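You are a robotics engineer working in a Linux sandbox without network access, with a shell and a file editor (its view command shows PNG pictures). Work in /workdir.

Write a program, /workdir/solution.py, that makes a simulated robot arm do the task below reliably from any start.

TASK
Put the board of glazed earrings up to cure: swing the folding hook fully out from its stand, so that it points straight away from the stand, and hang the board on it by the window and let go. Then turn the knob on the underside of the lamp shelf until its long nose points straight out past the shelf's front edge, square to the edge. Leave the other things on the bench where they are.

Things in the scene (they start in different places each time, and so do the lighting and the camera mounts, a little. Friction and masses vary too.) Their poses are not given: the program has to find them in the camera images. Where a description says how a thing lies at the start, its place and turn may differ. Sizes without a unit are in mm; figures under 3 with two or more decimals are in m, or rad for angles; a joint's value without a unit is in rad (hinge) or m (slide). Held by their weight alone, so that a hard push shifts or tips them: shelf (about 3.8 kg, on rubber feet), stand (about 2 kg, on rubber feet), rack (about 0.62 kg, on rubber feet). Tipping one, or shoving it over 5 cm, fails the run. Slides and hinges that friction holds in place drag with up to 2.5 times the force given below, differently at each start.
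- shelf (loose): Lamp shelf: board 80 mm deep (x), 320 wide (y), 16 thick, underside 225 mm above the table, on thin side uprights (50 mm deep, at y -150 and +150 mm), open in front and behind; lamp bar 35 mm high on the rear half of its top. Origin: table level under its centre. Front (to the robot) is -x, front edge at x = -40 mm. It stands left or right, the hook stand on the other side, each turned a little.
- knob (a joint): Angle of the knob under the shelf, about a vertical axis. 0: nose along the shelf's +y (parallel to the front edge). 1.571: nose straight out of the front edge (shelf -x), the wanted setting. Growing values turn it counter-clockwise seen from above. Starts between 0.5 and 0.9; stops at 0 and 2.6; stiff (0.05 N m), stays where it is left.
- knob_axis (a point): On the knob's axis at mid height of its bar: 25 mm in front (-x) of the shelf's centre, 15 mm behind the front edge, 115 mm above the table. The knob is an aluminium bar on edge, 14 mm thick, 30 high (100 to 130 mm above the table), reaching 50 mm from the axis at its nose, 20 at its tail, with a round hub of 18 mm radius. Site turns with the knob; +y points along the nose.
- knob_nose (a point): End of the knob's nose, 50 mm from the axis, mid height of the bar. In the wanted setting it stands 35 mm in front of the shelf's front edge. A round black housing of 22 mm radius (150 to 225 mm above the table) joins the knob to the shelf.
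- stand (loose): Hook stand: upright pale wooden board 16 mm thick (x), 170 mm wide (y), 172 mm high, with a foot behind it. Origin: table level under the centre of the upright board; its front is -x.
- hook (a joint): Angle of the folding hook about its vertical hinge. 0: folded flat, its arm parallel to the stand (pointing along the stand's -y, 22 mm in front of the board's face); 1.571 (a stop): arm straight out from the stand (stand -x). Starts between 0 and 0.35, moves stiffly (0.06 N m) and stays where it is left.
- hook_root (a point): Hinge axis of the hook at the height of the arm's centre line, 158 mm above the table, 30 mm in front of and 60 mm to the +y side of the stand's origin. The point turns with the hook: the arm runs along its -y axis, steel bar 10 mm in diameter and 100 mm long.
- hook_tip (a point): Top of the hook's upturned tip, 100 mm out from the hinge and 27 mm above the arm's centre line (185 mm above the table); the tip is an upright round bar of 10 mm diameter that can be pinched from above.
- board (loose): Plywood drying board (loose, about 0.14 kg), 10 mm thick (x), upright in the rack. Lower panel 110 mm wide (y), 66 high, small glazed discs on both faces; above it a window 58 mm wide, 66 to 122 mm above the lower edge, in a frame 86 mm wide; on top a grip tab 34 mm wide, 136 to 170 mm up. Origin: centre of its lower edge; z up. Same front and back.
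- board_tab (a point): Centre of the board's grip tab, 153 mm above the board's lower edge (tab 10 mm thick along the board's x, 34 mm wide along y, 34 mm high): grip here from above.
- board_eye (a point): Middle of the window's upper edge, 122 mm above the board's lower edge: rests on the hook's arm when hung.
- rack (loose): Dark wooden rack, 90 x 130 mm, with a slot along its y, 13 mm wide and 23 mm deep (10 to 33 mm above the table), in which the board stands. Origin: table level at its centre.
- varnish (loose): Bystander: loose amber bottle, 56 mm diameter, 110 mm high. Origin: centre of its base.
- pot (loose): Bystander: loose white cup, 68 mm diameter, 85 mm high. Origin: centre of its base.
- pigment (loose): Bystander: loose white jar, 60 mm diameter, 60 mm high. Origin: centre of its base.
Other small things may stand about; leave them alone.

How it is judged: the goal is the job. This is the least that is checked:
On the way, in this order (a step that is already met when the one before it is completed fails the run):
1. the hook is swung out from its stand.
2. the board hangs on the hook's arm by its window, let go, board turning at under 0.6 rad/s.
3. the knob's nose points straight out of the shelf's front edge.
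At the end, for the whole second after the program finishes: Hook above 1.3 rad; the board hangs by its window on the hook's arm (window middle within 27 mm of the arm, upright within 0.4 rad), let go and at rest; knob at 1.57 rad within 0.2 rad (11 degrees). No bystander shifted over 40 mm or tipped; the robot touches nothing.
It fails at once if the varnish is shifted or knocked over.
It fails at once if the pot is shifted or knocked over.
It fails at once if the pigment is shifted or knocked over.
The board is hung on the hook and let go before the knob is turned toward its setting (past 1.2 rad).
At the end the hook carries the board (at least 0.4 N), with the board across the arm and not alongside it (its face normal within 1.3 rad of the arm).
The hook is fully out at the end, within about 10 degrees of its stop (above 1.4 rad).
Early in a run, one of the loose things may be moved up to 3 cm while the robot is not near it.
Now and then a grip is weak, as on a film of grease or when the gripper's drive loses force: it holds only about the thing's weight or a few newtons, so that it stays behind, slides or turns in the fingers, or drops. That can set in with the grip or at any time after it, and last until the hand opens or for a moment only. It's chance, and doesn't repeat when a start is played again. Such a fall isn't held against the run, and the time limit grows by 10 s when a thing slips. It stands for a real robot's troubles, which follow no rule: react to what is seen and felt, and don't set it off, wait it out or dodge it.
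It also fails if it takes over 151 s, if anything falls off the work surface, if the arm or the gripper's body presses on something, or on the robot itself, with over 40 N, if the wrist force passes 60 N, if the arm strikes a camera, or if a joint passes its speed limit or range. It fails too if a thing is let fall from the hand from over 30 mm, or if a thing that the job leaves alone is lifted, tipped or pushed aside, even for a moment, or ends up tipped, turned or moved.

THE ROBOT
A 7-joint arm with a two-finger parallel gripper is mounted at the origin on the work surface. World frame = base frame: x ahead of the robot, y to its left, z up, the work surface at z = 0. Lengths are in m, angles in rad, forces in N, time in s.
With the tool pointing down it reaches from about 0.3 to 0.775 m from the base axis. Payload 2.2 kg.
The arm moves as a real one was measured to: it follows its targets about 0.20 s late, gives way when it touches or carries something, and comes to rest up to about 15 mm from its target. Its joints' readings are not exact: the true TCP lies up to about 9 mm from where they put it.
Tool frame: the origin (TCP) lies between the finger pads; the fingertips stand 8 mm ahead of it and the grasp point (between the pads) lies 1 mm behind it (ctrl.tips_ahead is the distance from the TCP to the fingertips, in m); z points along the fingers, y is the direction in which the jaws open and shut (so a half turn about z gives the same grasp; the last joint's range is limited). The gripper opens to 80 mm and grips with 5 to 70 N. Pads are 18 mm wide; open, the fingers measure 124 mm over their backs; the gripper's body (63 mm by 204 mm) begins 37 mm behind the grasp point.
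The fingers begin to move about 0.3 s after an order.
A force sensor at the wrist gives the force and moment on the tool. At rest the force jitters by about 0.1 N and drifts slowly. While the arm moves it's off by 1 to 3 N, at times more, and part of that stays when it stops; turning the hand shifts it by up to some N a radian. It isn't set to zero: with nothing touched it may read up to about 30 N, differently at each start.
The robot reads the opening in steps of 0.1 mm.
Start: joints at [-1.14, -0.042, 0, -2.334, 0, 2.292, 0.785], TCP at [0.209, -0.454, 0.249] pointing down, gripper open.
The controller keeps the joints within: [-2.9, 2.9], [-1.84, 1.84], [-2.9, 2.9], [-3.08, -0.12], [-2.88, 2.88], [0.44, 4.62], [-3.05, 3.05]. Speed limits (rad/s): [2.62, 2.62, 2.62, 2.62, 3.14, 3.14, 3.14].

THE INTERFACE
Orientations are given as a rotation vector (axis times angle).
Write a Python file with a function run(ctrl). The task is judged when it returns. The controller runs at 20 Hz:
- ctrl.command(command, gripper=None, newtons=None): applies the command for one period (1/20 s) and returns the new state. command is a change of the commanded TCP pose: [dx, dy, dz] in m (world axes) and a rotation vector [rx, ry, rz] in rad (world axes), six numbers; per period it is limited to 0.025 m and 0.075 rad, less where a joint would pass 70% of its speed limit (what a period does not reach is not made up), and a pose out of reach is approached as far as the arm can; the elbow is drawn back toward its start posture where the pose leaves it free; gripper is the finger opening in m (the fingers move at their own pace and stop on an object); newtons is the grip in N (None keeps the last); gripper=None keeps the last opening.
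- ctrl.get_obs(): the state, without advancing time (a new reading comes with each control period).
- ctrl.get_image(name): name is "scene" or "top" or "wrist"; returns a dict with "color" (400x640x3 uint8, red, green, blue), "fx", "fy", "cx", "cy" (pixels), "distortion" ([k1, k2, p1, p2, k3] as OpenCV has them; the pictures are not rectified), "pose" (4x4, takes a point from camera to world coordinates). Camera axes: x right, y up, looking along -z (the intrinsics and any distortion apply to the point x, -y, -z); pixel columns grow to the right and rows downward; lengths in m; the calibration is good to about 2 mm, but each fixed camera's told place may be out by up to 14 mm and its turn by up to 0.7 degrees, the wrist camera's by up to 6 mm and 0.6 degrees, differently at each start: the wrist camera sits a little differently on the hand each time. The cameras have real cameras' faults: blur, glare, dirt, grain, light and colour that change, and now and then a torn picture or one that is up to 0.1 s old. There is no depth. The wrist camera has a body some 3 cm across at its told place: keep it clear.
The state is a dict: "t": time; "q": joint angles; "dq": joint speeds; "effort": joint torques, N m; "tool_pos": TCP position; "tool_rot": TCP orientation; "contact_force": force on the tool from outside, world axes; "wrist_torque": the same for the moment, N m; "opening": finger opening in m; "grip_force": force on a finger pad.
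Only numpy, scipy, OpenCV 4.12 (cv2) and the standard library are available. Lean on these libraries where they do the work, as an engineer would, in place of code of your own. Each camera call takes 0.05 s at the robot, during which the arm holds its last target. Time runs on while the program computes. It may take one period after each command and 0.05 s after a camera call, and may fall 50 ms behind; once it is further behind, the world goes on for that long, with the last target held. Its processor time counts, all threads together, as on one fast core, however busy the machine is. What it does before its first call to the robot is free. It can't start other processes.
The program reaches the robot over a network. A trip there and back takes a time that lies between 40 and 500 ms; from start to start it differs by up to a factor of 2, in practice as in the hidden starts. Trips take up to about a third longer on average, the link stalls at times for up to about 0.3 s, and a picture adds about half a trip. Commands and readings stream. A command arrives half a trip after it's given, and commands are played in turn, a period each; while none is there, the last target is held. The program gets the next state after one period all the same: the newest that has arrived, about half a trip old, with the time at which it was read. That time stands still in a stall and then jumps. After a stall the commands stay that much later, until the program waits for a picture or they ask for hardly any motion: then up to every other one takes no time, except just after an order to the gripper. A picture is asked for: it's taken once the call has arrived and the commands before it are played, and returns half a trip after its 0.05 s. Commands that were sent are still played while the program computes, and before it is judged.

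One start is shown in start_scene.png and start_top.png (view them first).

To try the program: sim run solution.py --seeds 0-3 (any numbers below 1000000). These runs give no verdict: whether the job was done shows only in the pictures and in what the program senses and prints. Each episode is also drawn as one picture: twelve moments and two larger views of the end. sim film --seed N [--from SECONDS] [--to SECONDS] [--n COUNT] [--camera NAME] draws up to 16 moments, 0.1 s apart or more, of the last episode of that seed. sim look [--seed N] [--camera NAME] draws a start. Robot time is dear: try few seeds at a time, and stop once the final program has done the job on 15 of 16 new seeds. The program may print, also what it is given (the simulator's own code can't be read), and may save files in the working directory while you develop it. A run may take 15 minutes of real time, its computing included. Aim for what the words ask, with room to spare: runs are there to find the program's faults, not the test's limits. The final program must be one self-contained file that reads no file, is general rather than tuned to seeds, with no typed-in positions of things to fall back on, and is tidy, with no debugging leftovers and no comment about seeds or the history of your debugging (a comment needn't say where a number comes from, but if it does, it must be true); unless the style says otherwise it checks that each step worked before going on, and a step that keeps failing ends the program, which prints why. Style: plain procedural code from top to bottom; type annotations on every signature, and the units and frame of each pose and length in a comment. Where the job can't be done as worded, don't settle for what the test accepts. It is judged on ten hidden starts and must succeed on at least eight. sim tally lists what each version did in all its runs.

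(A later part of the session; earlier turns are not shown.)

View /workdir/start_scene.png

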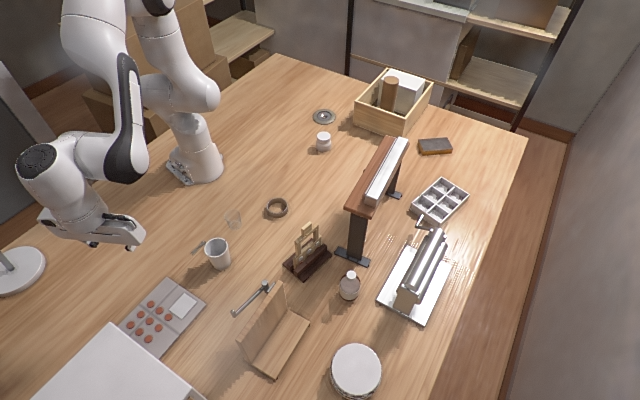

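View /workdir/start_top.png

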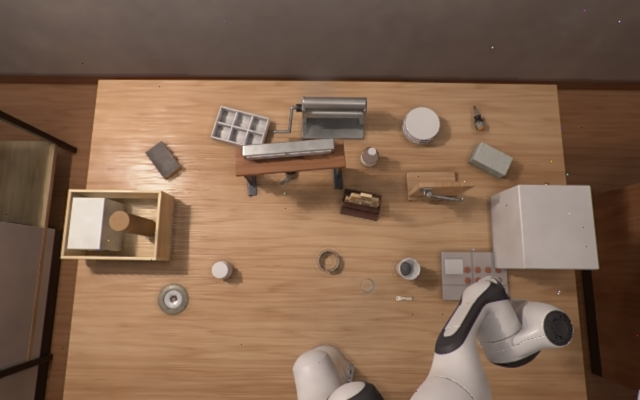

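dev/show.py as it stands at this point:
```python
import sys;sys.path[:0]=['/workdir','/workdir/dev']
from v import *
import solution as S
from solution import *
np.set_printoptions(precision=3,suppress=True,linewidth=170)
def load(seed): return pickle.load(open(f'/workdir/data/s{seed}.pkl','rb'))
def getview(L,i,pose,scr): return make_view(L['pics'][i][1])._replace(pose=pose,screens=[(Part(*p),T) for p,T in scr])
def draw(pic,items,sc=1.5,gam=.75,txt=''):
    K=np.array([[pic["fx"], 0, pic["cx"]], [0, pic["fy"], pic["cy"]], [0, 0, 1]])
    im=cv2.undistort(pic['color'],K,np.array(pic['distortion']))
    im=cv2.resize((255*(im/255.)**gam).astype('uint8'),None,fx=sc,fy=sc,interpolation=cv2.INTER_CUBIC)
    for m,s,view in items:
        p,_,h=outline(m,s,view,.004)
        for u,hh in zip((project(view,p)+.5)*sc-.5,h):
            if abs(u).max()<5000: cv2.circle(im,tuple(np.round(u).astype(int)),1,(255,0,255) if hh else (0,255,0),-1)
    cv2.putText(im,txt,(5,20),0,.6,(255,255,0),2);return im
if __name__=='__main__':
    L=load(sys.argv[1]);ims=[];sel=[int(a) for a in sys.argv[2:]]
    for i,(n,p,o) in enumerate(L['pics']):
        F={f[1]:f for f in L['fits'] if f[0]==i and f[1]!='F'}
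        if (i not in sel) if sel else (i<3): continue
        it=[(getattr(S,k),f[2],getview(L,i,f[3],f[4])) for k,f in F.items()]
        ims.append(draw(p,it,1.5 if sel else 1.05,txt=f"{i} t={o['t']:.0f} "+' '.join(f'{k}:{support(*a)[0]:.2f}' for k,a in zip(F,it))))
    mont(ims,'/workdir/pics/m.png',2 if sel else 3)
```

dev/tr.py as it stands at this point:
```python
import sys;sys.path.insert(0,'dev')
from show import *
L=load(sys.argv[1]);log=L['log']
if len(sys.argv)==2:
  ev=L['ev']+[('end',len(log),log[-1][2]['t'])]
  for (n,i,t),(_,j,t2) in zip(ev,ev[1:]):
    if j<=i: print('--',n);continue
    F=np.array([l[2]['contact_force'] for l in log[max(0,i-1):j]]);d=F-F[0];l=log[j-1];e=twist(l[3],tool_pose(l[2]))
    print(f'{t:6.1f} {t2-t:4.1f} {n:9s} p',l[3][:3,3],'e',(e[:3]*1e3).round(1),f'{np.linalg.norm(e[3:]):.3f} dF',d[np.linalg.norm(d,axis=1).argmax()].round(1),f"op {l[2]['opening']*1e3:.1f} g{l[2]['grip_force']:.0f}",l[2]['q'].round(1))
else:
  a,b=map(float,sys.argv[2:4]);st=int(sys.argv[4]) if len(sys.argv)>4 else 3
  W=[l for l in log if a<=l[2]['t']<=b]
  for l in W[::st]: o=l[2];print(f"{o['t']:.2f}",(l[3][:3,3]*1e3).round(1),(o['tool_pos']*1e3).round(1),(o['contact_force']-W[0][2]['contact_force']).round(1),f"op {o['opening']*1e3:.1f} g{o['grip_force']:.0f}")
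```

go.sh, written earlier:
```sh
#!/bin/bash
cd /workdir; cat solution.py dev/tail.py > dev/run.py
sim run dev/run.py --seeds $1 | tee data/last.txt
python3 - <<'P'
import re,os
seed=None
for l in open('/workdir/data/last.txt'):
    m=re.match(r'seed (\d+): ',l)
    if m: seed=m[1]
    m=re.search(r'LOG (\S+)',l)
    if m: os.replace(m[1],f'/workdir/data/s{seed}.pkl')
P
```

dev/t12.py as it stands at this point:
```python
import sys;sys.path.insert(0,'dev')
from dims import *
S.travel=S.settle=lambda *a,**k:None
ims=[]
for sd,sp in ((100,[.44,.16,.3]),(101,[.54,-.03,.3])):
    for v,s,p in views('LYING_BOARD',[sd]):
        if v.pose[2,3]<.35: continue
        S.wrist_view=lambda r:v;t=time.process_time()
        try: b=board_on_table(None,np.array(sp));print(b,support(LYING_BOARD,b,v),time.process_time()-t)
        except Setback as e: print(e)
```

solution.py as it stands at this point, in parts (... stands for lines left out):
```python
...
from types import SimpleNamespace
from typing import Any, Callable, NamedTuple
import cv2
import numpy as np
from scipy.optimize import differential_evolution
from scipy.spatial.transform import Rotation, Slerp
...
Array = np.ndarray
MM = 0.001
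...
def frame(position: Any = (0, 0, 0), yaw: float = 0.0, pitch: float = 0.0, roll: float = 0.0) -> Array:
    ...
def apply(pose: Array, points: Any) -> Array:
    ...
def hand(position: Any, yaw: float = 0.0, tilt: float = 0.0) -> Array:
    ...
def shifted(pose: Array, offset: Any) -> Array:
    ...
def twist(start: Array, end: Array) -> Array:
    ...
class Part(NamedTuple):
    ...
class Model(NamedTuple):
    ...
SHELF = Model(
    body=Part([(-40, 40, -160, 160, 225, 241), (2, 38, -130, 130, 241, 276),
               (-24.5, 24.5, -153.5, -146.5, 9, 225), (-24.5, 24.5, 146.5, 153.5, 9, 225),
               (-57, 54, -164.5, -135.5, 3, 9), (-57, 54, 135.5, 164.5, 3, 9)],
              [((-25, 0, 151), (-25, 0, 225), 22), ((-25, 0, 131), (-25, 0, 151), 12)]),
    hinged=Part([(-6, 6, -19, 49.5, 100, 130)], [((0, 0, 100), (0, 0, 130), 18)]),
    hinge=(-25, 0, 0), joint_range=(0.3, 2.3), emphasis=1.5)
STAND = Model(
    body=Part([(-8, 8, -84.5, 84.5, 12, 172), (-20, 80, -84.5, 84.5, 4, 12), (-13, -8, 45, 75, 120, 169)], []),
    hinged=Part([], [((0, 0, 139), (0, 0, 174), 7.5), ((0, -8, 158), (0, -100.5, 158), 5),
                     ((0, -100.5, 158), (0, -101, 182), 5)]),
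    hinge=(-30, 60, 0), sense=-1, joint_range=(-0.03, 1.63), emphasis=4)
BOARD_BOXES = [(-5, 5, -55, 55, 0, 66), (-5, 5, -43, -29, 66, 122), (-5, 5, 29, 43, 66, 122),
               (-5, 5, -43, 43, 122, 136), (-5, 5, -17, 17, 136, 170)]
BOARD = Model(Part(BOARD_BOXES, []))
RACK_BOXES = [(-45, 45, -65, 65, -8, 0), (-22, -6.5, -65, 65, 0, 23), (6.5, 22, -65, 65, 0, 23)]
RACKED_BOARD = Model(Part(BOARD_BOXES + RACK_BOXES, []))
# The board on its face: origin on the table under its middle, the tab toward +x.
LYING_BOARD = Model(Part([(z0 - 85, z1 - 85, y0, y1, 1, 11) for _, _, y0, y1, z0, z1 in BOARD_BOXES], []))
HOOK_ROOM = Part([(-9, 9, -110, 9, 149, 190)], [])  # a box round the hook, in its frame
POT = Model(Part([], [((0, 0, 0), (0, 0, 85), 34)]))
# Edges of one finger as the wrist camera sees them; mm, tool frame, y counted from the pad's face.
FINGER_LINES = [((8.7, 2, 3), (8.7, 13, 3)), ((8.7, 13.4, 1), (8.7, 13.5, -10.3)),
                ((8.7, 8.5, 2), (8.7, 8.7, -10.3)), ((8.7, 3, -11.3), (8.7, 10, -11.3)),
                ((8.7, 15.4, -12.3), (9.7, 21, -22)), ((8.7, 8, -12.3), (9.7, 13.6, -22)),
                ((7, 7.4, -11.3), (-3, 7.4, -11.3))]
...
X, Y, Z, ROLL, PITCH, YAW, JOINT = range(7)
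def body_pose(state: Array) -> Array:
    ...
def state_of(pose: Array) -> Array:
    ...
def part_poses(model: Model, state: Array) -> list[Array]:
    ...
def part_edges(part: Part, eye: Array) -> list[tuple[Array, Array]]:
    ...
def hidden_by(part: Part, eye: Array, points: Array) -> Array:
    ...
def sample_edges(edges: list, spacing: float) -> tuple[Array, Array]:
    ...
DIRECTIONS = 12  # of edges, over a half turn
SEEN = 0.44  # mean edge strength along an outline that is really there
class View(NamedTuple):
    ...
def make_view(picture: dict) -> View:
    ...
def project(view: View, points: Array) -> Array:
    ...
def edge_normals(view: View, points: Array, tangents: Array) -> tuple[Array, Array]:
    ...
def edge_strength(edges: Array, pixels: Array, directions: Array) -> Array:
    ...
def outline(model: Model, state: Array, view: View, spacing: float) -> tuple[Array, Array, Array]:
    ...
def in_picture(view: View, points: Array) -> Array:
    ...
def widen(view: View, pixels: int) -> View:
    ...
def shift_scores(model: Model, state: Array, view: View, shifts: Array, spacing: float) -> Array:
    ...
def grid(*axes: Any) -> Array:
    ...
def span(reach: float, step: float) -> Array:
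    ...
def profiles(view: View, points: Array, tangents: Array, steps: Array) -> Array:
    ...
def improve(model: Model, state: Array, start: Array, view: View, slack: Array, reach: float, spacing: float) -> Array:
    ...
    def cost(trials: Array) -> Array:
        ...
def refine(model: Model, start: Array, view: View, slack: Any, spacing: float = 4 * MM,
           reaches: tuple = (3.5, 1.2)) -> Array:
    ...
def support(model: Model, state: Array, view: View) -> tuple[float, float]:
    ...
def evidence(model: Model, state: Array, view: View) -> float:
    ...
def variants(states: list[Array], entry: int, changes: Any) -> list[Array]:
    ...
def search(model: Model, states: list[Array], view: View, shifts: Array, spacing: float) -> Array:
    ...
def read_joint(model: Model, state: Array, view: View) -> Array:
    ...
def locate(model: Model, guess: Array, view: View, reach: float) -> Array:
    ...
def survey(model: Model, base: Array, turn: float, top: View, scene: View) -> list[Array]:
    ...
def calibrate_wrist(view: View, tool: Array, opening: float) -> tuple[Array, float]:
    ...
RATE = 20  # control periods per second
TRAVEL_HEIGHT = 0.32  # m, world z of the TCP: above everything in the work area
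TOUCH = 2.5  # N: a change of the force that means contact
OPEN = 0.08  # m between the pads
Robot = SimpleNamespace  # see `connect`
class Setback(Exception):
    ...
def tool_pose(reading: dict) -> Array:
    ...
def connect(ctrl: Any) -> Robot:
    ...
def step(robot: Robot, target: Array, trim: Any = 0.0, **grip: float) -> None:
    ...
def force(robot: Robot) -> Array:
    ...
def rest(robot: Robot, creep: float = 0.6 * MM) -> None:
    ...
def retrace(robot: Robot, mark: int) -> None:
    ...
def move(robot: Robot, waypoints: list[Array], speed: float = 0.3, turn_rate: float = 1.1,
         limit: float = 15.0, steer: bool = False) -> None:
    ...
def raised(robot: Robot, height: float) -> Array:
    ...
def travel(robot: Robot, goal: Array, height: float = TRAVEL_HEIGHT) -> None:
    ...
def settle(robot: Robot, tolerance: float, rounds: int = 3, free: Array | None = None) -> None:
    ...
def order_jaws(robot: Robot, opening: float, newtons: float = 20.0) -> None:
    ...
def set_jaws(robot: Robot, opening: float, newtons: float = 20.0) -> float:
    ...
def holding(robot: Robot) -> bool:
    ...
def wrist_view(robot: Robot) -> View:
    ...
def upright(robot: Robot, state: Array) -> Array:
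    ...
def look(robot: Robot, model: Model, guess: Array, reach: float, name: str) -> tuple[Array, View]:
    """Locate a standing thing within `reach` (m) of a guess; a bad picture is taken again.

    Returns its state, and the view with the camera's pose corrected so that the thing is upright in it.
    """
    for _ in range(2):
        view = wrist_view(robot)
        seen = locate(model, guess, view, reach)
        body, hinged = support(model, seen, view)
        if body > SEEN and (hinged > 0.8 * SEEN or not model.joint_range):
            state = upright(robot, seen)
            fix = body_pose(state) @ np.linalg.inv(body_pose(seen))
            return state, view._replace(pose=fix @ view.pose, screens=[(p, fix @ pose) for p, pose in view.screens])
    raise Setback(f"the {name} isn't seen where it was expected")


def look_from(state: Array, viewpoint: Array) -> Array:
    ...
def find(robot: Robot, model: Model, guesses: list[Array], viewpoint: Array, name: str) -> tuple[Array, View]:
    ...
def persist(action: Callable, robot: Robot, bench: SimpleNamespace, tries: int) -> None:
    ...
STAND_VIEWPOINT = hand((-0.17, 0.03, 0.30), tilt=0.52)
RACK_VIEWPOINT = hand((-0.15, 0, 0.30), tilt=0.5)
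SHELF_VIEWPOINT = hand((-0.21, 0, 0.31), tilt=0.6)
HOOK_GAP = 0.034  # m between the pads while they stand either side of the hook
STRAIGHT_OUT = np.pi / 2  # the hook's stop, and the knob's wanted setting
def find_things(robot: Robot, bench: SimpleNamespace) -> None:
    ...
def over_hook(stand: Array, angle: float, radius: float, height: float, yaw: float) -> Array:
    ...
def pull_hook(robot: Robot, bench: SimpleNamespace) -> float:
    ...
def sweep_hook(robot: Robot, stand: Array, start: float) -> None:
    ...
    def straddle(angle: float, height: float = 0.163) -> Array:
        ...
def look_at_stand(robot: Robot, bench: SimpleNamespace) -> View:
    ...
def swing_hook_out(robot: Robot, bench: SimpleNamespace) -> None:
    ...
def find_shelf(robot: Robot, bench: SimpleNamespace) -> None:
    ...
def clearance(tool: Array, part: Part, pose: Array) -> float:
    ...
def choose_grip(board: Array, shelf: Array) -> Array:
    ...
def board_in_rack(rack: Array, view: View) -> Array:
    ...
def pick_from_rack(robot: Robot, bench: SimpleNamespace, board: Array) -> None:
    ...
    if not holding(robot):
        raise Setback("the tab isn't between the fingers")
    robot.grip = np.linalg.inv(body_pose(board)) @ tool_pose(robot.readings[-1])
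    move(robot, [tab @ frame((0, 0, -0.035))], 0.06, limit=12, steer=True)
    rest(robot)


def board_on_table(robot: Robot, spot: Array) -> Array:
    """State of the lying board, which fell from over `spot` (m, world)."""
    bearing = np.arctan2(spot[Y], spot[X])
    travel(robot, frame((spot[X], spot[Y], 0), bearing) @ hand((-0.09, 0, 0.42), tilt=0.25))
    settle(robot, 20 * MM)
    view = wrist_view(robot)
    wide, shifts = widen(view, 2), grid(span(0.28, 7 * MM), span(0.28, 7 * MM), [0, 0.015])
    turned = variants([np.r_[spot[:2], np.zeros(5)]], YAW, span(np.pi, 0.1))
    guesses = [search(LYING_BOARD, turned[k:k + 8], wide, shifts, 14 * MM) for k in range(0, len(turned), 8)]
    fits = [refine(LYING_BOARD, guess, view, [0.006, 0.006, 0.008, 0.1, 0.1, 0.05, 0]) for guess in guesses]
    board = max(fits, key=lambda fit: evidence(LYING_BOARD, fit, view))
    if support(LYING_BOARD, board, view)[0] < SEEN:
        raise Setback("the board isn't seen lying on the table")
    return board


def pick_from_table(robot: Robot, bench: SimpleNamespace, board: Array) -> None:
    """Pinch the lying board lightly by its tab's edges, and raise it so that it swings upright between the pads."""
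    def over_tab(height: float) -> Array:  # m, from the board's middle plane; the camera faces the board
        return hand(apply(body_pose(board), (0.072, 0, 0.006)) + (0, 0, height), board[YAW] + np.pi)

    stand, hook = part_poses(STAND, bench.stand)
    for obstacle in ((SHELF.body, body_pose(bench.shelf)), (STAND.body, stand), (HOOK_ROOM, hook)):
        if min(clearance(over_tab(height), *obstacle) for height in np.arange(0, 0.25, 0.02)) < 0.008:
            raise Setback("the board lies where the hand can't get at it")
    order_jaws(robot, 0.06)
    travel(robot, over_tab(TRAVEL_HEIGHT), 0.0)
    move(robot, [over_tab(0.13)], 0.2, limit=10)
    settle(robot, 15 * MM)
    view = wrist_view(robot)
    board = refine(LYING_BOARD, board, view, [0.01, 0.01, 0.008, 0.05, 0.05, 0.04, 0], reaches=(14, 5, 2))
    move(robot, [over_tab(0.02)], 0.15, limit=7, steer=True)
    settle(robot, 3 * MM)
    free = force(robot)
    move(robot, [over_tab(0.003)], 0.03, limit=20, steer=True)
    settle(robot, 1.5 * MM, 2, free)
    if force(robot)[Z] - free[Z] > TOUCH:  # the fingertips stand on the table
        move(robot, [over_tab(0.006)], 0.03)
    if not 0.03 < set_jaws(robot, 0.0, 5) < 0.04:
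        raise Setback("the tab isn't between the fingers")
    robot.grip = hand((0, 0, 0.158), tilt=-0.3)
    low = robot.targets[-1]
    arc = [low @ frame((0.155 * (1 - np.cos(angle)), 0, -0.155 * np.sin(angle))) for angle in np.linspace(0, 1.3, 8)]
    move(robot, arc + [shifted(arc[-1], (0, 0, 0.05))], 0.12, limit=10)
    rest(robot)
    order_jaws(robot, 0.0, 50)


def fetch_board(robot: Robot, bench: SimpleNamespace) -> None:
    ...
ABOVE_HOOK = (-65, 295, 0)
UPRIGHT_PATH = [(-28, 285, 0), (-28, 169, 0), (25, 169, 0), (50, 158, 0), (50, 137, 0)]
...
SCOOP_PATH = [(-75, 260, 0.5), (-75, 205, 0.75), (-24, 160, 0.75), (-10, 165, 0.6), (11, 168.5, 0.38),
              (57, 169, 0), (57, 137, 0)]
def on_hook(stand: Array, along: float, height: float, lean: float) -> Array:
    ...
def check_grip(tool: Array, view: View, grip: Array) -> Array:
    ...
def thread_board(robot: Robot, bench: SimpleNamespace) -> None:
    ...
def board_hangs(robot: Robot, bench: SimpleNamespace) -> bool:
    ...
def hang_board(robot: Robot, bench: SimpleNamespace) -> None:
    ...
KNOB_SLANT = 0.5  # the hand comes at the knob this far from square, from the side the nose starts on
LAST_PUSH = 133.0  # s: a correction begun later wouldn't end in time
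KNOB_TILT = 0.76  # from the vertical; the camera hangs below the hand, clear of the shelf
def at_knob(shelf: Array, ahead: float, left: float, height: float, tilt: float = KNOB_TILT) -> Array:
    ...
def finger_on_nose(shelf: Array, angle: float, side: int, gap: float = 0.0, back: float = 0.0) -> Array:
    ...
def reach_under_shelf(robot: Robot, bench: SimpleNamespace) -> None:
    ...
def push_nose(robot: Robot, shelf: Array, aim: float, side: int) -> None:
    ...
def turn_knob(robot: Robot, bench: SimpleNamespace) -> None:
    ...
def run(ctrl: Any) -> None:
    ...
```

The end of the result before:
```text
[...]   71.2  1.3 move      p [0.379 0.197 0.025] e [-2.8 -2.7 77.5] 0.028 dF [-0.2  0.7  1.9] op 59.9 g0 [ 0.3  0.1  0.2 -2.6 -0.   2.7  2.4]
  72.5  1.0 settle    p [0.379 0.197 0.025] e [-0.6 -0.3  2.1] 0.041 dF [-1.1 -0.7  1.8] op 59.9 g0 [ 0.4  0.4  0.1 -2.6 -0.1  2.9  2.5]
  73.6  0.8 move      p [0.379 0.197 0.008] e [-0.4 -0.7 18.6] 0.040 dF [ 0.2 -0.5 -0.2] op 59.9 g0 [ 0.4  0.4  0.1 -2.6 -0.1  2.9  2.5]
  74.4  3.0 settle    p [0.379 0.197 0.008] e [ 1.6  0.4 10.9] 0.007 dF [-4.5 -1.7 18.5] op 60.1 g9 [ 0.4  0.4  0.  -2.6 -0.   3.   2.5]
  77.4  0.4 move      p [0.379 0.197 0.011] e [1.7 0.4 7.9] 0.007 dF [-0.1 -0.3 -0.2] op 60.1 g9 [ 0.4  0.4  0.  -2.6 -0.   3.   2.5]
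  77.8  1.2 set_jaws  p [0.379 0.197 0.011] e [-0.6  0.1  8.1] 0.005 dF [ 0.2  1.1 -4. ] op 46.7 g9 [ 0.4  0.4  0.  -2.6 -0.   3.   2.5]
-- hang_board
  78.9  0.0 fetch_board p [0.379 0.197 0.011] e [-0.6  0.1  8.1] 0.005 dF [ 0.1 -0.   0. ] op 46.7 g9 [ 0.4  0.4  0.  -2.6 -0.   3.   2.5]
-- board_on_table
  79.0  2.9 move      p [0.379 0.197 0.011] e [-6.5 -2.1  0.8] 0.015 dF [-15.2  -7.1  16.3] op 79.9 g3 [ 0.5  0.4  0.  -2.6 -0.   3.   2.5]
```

```bash
cd /workdir && python3 dev/show.py 102 8 9 && cp pics/m.png pics/m1.png; python3 dev/show.py 101 9 10; python3 dev/tr.py 101 73.5 83 4;python3 - <<'E'
import sys;sys.path.insert(0,'dev')
from show import *
L=load(101)
for f in L['fits']:
    if f[0] in(9,10):print(f[2])
import cv2
cv2.imwrite('pics/m.png',np.vstack([cv2.imread('pics/m1.png'),cv2.imread('pics/m.png')]))
E
```

View /workdir/pics/m.png

```text
73.51 [379.4 196.9  25.1] [378.8 196.6  27.2] [0. 0. 0.] op 59.9 g0
73.71 [379.4 196.9  24. ] [378.9 196.6  27.2] [-0.3 -0.3 -0.2] op 59.9 g0
73.88 [379.4 196.9  18.8] [378.9 196.5  27.1] [-0.1 -0.3 -0. ] op 59.9 g0
74.11 [379.4 196.9  13.1] [378.9 196.4  27.1] [-0.1 -0.4 -0.2] op 59.9 g0
74.31 [379.4 196.9   8.5] [378.9 196.3  27. ] [-0.2 -0.4  0.1] op 59.9 g0
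74.50 [379.4 196.9   8.1] [378.9 196.2  25.6] [-0.6 -0.4  0.9] op 59.9 g0
74.69 [379.4 196.9   8.1] [378.6 196.3  20.9] [-0.9 -0.3  1.2] op 59.9 g0
74.91 [379.4 196.9   8.1] [378.8 196.7  18.4] [-2.9 -1.4  9.3] op 60.1 g4
75.10 [379.4 196.9   8.1] [378.7 196.7  18.3] [-2.7 -1.2  9.7] op 60.1 g5
75.30 [379.4 196.9   8.1] [378.7 196.7  18.3] [-2.8 -1.1  9.8] op 60.1 g5
75.51 [379.4 196.9   8.1] [378.7 196.7  18.3] [-2.7 -1.2 10. ] op 60.1 g5
75.71 [379.4 196.9   8.1] [378.7 196.7  18.3] [-2.8 -1.1 10. ] op 60.1 g5
75.90 [379.4 196.9   8.1] [378.8 196.7  18.3] [-2.8 -1.2 10.1] op 60.1 g5
76.11 [379.4 196.9   8.1] [380.7 197.5  18.7] [-3.6 -1.5 10.3] op 60.1 g5
76.31 [379.4 196.9   8.1] [381.  197.6  18.8] [-4.1 -2.1 13.6] op 60.1 g7
76.51 [379.4 196.9   8.1] [381.1 197.6  18.8] [-4.3 -2.1 13.7] op 60.1 g7
76.71 [379.4 196.9   8.1] [381.1 197.5  18.8] [-4.4 -2.2 13.8] op 60.1 g7
76.91 [379.4 196.9   8.1] [381.1 197.5  18.8] [-4.2 -2.5 13.8] op 60.1 g7
77.09 [379.4 196.9   8.1] [381.1 197.3  18.7] [-4.5 -2.3 18.7] op 60.1 g9
77.31 [379.4 196.9   8.1] [381.  197.3  19. ] [-3.4 -2.2 18.1] op 60.1 g9
77.51 [379.4 196.9   8.9] [381.1 197.3  19.1] [-3.8 -2.4 18.1] op 60.1 g9
77.70 [379.4 196.9  11.1] [381.2 197.3  19.1] [-3.5 -2.4 17.9] op 60.1 g9
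77.90 [379.4 196.9  11.1] [381.2 197.3  19.1] [-3.5 -2.6 18. ] op 60.1 g9
78.11 [379.4 196.9  11.1] [381.2 197.3  19.1] [-3.3 -2.8 17.3] op 60.1 g9
78.31 [379.4 196.9  11.1] [381.3 197.3  19.2] [-2.9 -2.5 15.9] op 60.1 g8
78.51 [379.4 196.9  11.1] [381.3 197.3  19.2] [-2.8 -2.3 15.4] op 60.1 g8
78.71 [379.4 196.9  11.1] [379.8 197.1  19.2] [-5.4 -2.4 16.9] op 51.6 g8
78.91 [379.4 196.9  11.1] [378.9 197.1  19.3] [-3.7 -1.3 14.3] op 46.7 g9
79.11 [379.4 196.9  14.1] [378.9 197.1  19.3] [-3.7 -1.5 14. ] op 46.7 g9
79.31 [379.4 196.9  43.4] [378.9 197.1  19.3] [-3.5 -1.6 14.2] op 46.7 g9
79.51 [379.4 196.9  99. ] [379.2 197.4  18.7] [-6.  -3.3 24.1] op 33.5 g20
79.71 [379.4 196.9 157.6] [379.2 197.4  18.7] [-4.8 -2.1 12.8] op 33.3 g20
79.90 [379.4 196.9 216.2] [379.7 197.4  19.4] [-1.2 -0.3 -1. ] op 45.8 g0
80.11 [379.4 196.9 157.6] [385.4 199.1  44.4] [ 0.8 -0.3 -0.7] op 66.4 g0
80.31 [379.4 196.9  99. ] [393.3 201.  103.3] [-2.3 -0.1  0.2] op 79.5 g0
80.51 [379.4 196.9  43.4] [391.8 199.7 168.3] [-0.1 -1.3 -2. ] op 80.1 g0
80.69 [379.4 196.9  14.1] [387.1 198.4 194.7] [0.8 0.1 3.2] op 80.1 g0
80.90 [379.4 196.9  11.1] [377.3 194.8 147.2] [-1.9 -0.8  1.7] op 80.1 g0
81.11 [379.4 196.9  11.1] [372.  193.9  83.6] [-0.8 -0.7 -0.8] op 80.1 g0
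81.31 [379.4 196.9  11.1] [368.5 192.7  33.7] [-0.4  0.3 -1.3] op 80.1 g0
81.50 [379.4 196.9  11.1] [370.1 193.5  11.9] [-18.8  -8.5  30.7] op 79.7 g16
81.71 [379.4 196.9  11.1] [372.9 194.9  12. ] [-2.3 -1.3  3.4] op 79.9 g2
[ 0.413  0.119  0.021 -0.097 -0.006 -3.011  0.   ]
[ 0.409  0.081  0.017 -0.061  0.015 -1.701  0.   ]
[ 0.418  0.087 -0.011 -0.03  -0.018 -1.2    0.   ]
[ 0.389  0.116  0.009  0.129  0.14  -0.014  0.   ]
[ 0.398  0.124  0.008  0.061 -0.055  0.345  0.   ]
[0.385 0.118 0.005 0.033 0.009 1.643 0.   ]
[ 0.403  0.131 -0.005  0.027  0.01   1.934  0.   ]
[ 0.41   0.111  0.022 -0.02  -0.134  3.15   0.   ]
[ 0.406  0.13   0.002 -0.009  0.037  1.949  0.   ]
```

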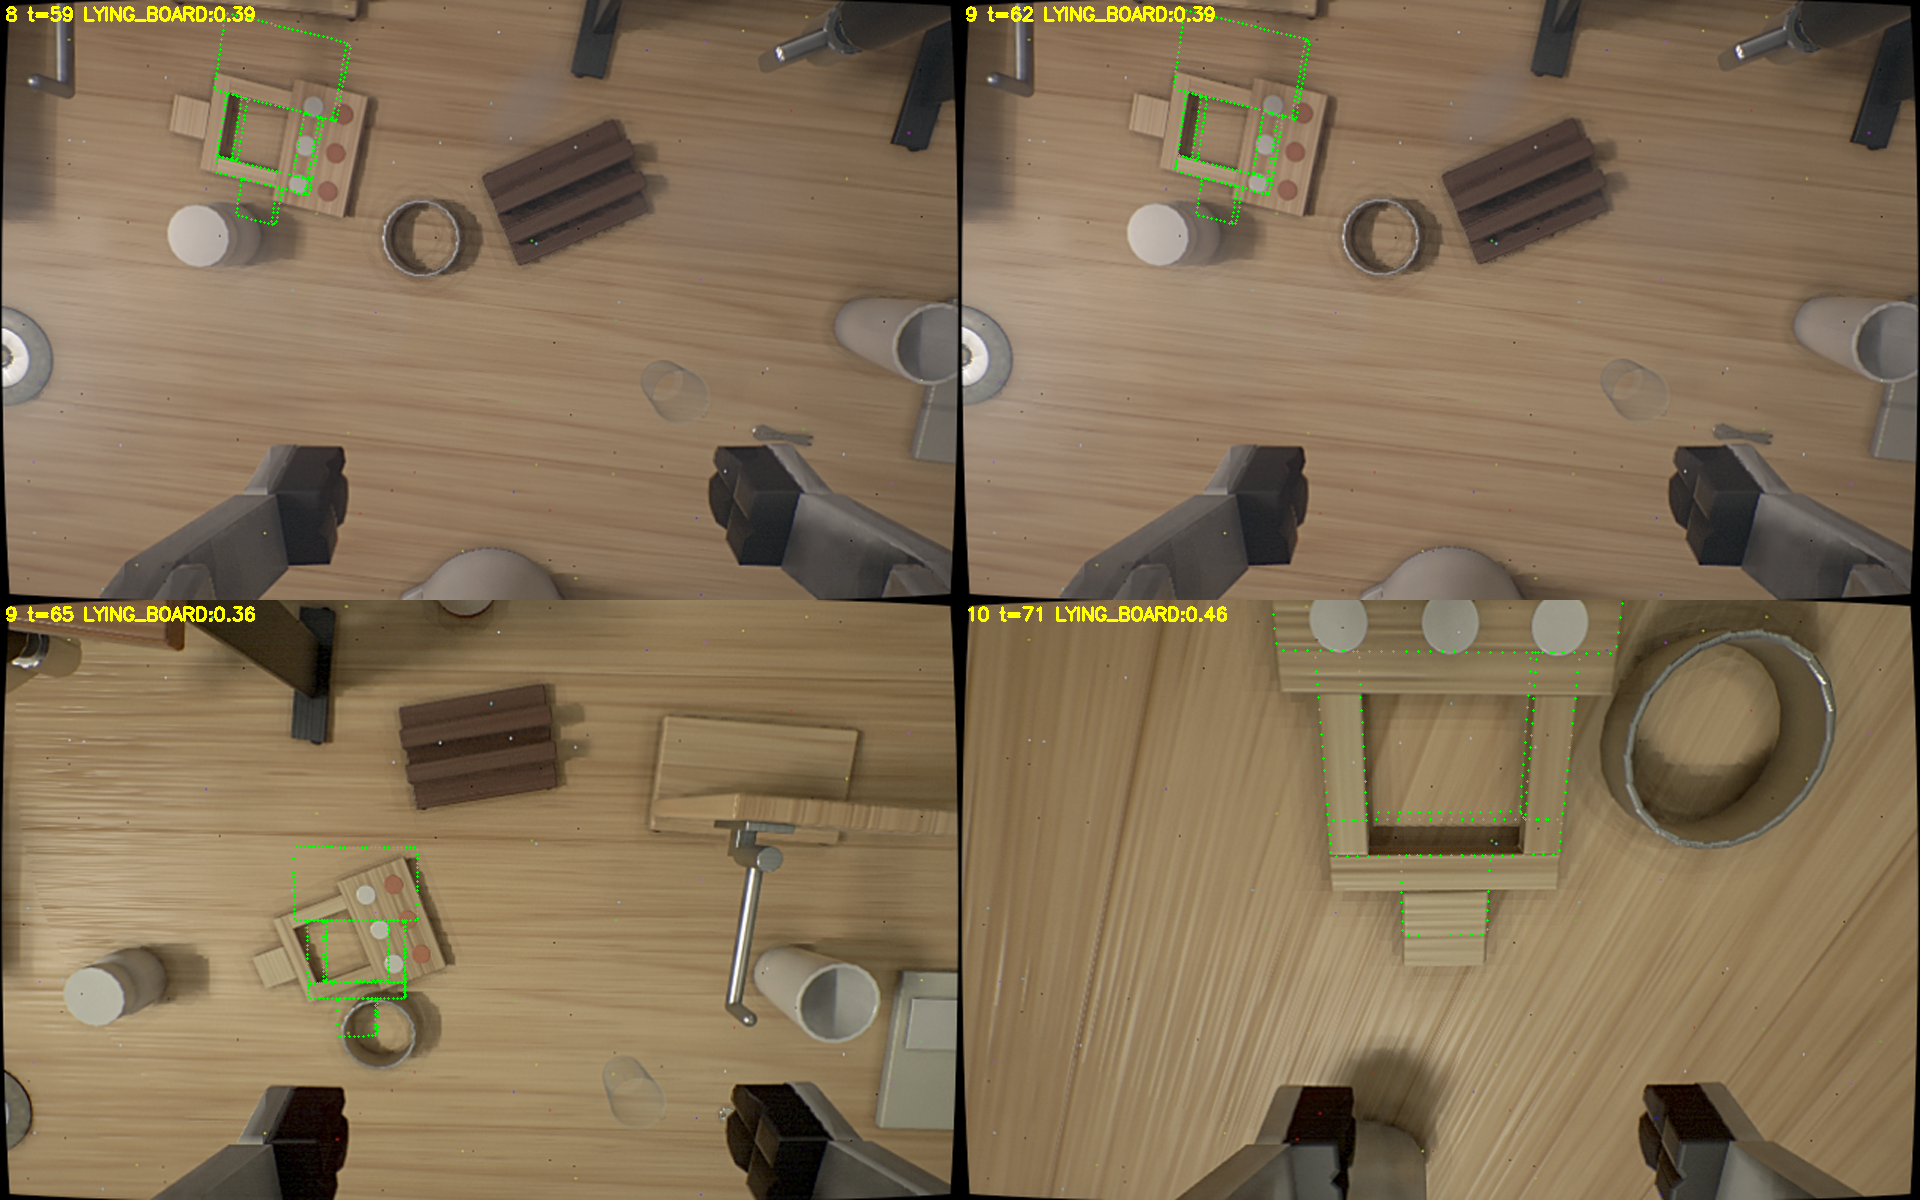

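```bash
cd /workdir && python3 - <<'E'
s=open('solution.py').read()
def rep(a,b):
    global s
    assert s.count(a)==1,(s.count(a),a)
    s=s.replace(a,b)
i=s.index("    view = wrist_view(robot)\n    board = refine(LYING");j=s.index("    robot.grip = hand((0, 0, 0.158)")
s=s[:i]+'''    board = lying_board(wrist_view(robot), variants([board], YAW, span(0.06, 0.03)), 0.024, 3 * MM)
    move(robot, [over_tab(0.02)], 0.15, limit=7, steer=True)
    settle(robot, 3 * MM)
    free = force(robot)
    move(robot, [over_tab(0.003)], 0.03, limit=8, steer=True)
    rest(robot)
    if force(robot)[Z] - free[Z] > TOUCH:  # the fingertips stand on the table
        move(robot, [over_tab(0.006)], 0.03)
    if not 0.03 < set_jaws(robot, 0.0, 5) < 0.04:
        set_jaws(robot, 0.06)
        move(robot, [over_tab(0.05)], 0.06, limit=30)
        raise Setback("the tab isn't between the fingers")
'''+s[j:]
i=s.index("def board_on_table");j=s.index("def pick_from_table")
s=s[:i]+'''def lying_board(view: View, states: list[Array], reach: float, pitch: float) -> Array:
    """State of the lying board within `reach` (m) of one of `states`, tried every `pitch` (m); it may lie on something."""
    wide, shifts = widen(view, 2), grid(span(reach, pitch), span(reach, pitch), span(8 * MM, 8 * MM))
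    guesses = [search(LYING_BOARD, states[k::8], wide, shifts, 2 * pitch) for k in range(min(8, len(states)))]
    fits = [refine(LYING_BOARD, guess, view, [0.006, 0.006, 0.008, 0.1, 0.1, 0.05, 0], reaches=(5, 3, 1.2))
            for guess in guesses]
    board = max(fits, key=lambda fit: evidence(LYING_BOARD, fit, view))
    if support(LYING_BOARD, board, view)[0] < SEEN:
        raise Setback("the board isn't seen lying on the table")
    return board


def board_on_table(robot: Robot, spot: Array) -> Array:
    """State of the lying board, which fell from over `spot` (m, world)."""
    travel(robot, frame((spot[X], spot[Y], 0), np.arctan2(spot[Y], spot[X])) @ hand((-0.09, 0, 0.42), tilt=0.25))
    settle(robot, 20 * MM)
    turned = variants([np.r_[spot[:2], 0.005, 0, 0, 0, 0]], YAW, span(np.pi, 0.1))
    return lying_board(wrist_view(robot), turned, 0.28, 8 * MM)


'''+s[j:]
open('solution.py','w').write(s)
E
cat >> dev/t12.py <<'E'
v=views('LYING_BOARD',[101])[1][0];t=time.process_time()
c=lying_board(v,variants([b],YAW,span(.06,.03)),.024,.003);print(c,support(LYING_BOARD,c,v),time.process_time()-t)
E
sed -i 's/((100,\[.44,.16,.3\]),/((100,[.44,.16,.3]),(102,[.42,.03,.3]),/' dev/t12.py; python3 dev/t12.py
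```

```text
[ 0.509  0.396  0.011 -0.141  0.032  1.63   0.   ] (0.6826936387524163, 0.0) 1.809589019
[ 0.509  0.397  0.011 -0.143  0.03   1.628  0.   ] (0.6815487576514175, 0.0) 1.8186883999999996
[ 0.465  0.253 -0.002 -0.033  0.001  1.435  0.   ] (0.605347728401525, 0.0) 1.7213249990000001
[ 0.466  0.253 -0.002 -0.018  0.005  1.435  0.   ] (0.6076071176932767, 0.0) 1.75788425
[ 0.403  0.131 -0.005  0.032  0.007  1.933  0.   ] (0.5794749803574155, 0.0) 1.7447083790000004
[ 0.401  0.142  0.002 -0.022  0.008  1.944  0.   ] (0.6543144092225192, 0.0) 0.6330449400000013
```

```bash
cd /workdir && dev/go.sh 101 12; python3 dev/tr.py 101 | sed -n '/board_on_table/,$p' | head -40; python3 dev/show.py 101
```

View /workdir/pics/m.png

```text
seed 101: ran (124.54 s, 10.82 s of it while the program computed)
  peaks (forces smoothed over 0.04 s; joint_speed as a share of its limit): {'wrist_N': 10.14, 'joint_speed': 0.55}
  printed:
      [8.0] STAND [ 0.546 -0.236  0.002  0.     0.    -0.07   0.224] [0.588 0.703]
    [8.0] pull_hook
      [11.7] STAND [ 0.524 -0.232  0.004  0.     0.    -0.055  0.228] [0.645 0.722]
      [15.7] STAND [ 0.523 -0.232  0.005  0.     0.    -0.061  0.224] [0.605 0.724]
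    [24.9] sweep_hook
      [38.4] STAND [ 0.523 -0.234  0.002  0.     0.    -0.067  1.571] [0.587 0.734]
      [43.1] SHELF [ 0.658  0.312  0.001  0.     0.    -0.101  0.673] [0.631 0.6  ]
    [43.1] hang_board
    [43.1] fetch_board
      [47.4] RACKED_BOARD [ 0.579  0.019  0.013  0.     0.     0.168 -0.016] [0.628 0.   ]
    [47.4] pick_from_rack
    [59.0] thread_board
    forced drop
    the board slid out of the fingers
    hang_board: the board doesn't hang on the hook
    [61.0] hang_board
    [61.0] fetch_board
    [61.1] board_on_table
    [64.6] pick_from_table
    [80.9] thread_board
      [98.4] STAND [ 0.523 -0.232  0.001  0.     0.    -0.071  1.562] [0.578 0.645]
    [98.4] reach_under_shelf
    [107.0] turn_knob
      [108.0] SHELF [ 0.66   0.312  0.005  0.     0.    -0.087  0.634] [0.67  0.497]
      [122.2] SHELF [ 0.66   0.312  0.005  0.     0.    -0.085  1.566] [0.627 0.536]
    Done: hook at 1.56 rad, board hung, knob at 1.57 rad.
    LOG /workdir/data/r_26095219784.pkl
seed 101 drawn, picture: /workdir/pics/film_47_101.png
1 run
-- board_on_table
  61.1  1.8 move      p [ 0.467 -0.006  0.42 ] e [-45.2 -52.  -30.2] 0.637 dF [-3.   0.7 -0.8] op 80.1 g0 [-0.3 -0.5  0.1 -2.4  0.1  2.1 -0.1]
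  62.8  1.8 settle    p [ 0.467 -0.006  0.42 ] e [-5.3 -3.1 -5.7] 0.041 dF [-1.1  2.2 -2.6] op 80.1 g0 [-0.3 -0.5  0.3 -2.4  0.1  2.1  0.6]
  64.6  1.7 pick_from_table p [ 0.467 -0.006  0.42 ] e [-5.1 -1.6 -5.5] 0.036 dF [ 0.4  0.2 -0.5] op 80.1 g0 [-0.2 -0.5  0.2 -2.4  0.1  2.1  0.7]
  66.3  1.5 move      p [0.389 0.154 0.324] e [ 42.9 -78.6  43.2] 0.636 dF [ 0.5 -0.1  2.3] op 59.9 g0 [-0.2 -0.4  0.4 -2.4  0.1  2.1  1.5]
  67.8  1.5 move      p [0.389 0.154 0.134] e [-1.3 -4.1 91.9] 0.037 dF [-1.3  3.8  3. ] op 59.9 g0 [ 0.  -0.3  0.4 -2.6  0.2  2.4  2.2]
  69.3  1.7 settle    p [0.389 0.154 0.134] e [-2.5 -4.5 -2.8] 0.045 dF [-2.1 -0.6 -1.7] op 59.9 g0 [ 0.1  0.   0.3 -2.7  0.   2.6  2.3]
  71.0  1.9 move      p [0.387 0.164 0.028] e [-0.2 -9.6 71.8] 0.029 dF [-0.1  0.1  1.9] op 59.9 g0 [ 0.2  0.1  0.2 -2.7 -0.   2.7  2.4]
  72.9  1.0 settle    p [0.387 0.164 0.028] e [-0.7 -1.   2.1] 0.040 dF [-0.2 -2.4  1.4] op 59.9 g0 [ 0.3  0.3  0.1 -2.6 -0.1  2.9  2.4]
  73.9  1.8 move      p [0.387 0.164 0.011] e [-0.9 -0.7  2.4] 0.042 dF [-4.5 -1.4  7.9] op 59.9 g4 [ 0.3  0.4  0.1 -2.6 -0.1  3.   2.4]
  75.6  0.4 move      p [0.387 0.164 0.014] e [-0.9 -0.7 -0.6] 0.042 dF [-0.2 -0.1  0.9] op 59.9 g4 [ 0.3  0.4  0.1 -2.6 -0.1  3.   2.4]
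  76.0  1.3 set_jaws  p [0.387 0.164 0.014] e [ 0.3  0.3 -0.1] 0.036 dF [ 4.9  2.  -8.9] op 34.3 g5 [ 0.3  0.4  0.  -2.6 -0.1  3.   2.4]
  77.3  3.6 move      p [0.428 0.059 0.213] e [ 5.1  3.7 -9.1] 0.020 dF [ 0.6 -0.9 -4.1] op 33.9 g5 [ 0.2 -0.1 -0.1 -2.6 -0.   2.4  2.1]
-- thread_board
  80.9  1.9 move      p [ 0.332 -0.161  0.361] e [ 60.2 116.4  -7.1] 0.617 dF [2.2 1.3 4.3] op 33.2 g50 [ 0.1 -0.4 -0.2 -2.4 -0.   1.8  1.4]
  82.8  1.9 settle    p [ 0.332 -0.161  0.361] e [ 6.2  8.2 -7.6] 0.005 dF [-1.6  5.1 -1.4] op 33.2 g50 [-0.  -0.4 -0.3 -2.4 -0.2  1.7  0.6]
  84.7  2.2 move      p [ 0.377 -0.165  0.239] e [ 0.8 -0.8 60.9] 0.045 dF [ 2.5  0.7 -0.4] op 33.2 g50 [-0.2 -0.3 -0.1 -2.4 -0.1  1.9  0.5]
  86.9  2.0 settle    p [ 0.377 -0.165  0.239] e [ 1.2 -1.2  0.1] 0.009 dF [-0.4 -1.  -2.4] op 33.2 g50 [-0.3 -0.2 -0.1 -2.5 -0.1  2.1  0.5]
  88.8  2.8 move      p [ 0.455 -0.17   0.207] e [-11.4  -0.2  22.3] 0.025 dF [-1.2  0.4 -1.1] op 33.2 g50 [-0.3  0.  -0.  -2.3 -0.1  2.1  0.5]
  91.6  1.9 settle    p [ 0.455 -0.17   0.207] e [-2.6 -0.1  0.6] 0.008 dF [ 0.5 -0.1  1.2] op 33.2 g50 [-0.3  0.1 -0.  -2.3 -0.1  2.2  0.5]
  93.5  1.1 set_jaws  p [ 0.455 -0.17   0.207] e [-1.1 -0.7  1.8] 0.009 dF [ 0.8 -0.3  1.4] op 50.8 g0 [-0.3  0.1 -0.  -2.3 -0.1  2.2  0.5]
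  94.7  0.9 move      p [ 0.455 -0.17   0.245] e [  0.1  -1.1 -34.9] 0.011 dF [-0.1 -0.  -0.5] op 51.2 g0 [-0.3  0.1 -0.  -2.3 -0.1  2.2  0.5]
  95.5  1.0 move      p [ 0.355 -0.193  0.3  ] e [103.7  14.  -50.7] 0.572 dF [-2.  -0.7  0. ] op 74.4 g0 [-0.3 -0.  -0.  -2.3 -0.   2.2  0.5]
  96.6  1.8 settle    p [ 0.355 -0.193  0.3  ] e [ 6.4 -2.2 -0.2] 0.021 dF [-1.  -4.3 -0.4] op 80.1 g0 [-0.3 -0.6 -0.2 -2.9  0.3  2.7  0.1]
  98.4  0.8 reach_under_shelf p [ 0.355 -0.193  0.3  ] e [ 6.5 -2.2 -0.1] 0.021 dF [ 0.3 -0.2  0.1] op 80.1 g0 [-0.3 -0.6 -0.2 -2.9  0.3  2.7  0.1]
  99.2  3.2 move      p [0.49  0.271 0.31 ] e [4.  1.3 5.2] 0.711 dF [2.9 1.  2. ] op 80.1 g0 [ 0.4  0.1  0.1 -2.  -0.   2.1 -1.6]
 102.4  3.7 move      p [0.538 0.361 0.211] e [-11.1 -20.   18. ] 0.243 dF [-1.1  2.7  3.3] op 80.1 g0 [ 0.8  0.3 -0.1 -2.  -0.8  2.4 -0.7]
 106.1  0.9 settle    p [0.538 0.361 0.211] e [ 0.6 -3.1 -0.6] 0.055 dF [-0.9  0.9  0.7] op 80.1 g0 [ 0.9  0.4 -0.2 -1.9 -0.9  2.3 -0.4]
-- turn_knob
 108.0  2.0 move      p [0.576 0.354 0.123] e [-27.8  -1.8  63.7] 0.054 dF [ 0.8 -1.1  1.4] op 80.1 g0 [ 0.9  0.5 -0.2 -1.9 -0.9  2.3 -0.4]
 110.0  2.2 settle    p [0.576 0.354 0.123] e [ 0.   1.5 -0.4] 0.014 dF [1.2 1.1 1.5] op 80.1 g0 [ 1.   0.6 -0.4 -1.8 -0.9  2.5 -0.4]
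 112.2  0.9 move      p [0.602 0.336 0.123] e [-22.6  16.5   0.9] 0.005 dF [ 0.2 -0.4  1.2] op 80.1 g0 [ 1.   0.7 -0.4 -1.8 -0.9  2.5 -0.4]
 113.1  2.1 move      p [0.567 0.298 0.123] e [20.2 24.7 -7.9] 0.005 dF [ 2.   2.1 -2.6] op 80.1 g1 [ 1.   0.7 -0.5 -1.9 -0.9  2.5 -0.4]
 115.2  3.2 settle    p [0.567 0.298 0.123] e [-0.   1.3  0.2] 0.005 dF [-1.1  3.1 -3.3] op 80.1 g2 [ 1.   0.6 -0.5 -2.  -1.   2.6 -0.3]
 118.4  0.9 move      p [0.551 0.328 0.123] e [ 15.8 -28.9   0.3] 0.006 dF [-0.7 -1.1  1.1] op 80.1 g1 [ 1.   0.6 -0.5 -2.  -1.   2.6 -0.3]
 119.2  2.1 move      p [0.538 0.361 0.211] e [-1.2 -9.5  5.3] 0.036 dF [-1.4 -2.4  3.4] op 80.1 g0 [ 1.1  0.4 -0.4 -2.  -0.9  2.3 -0.4]
```

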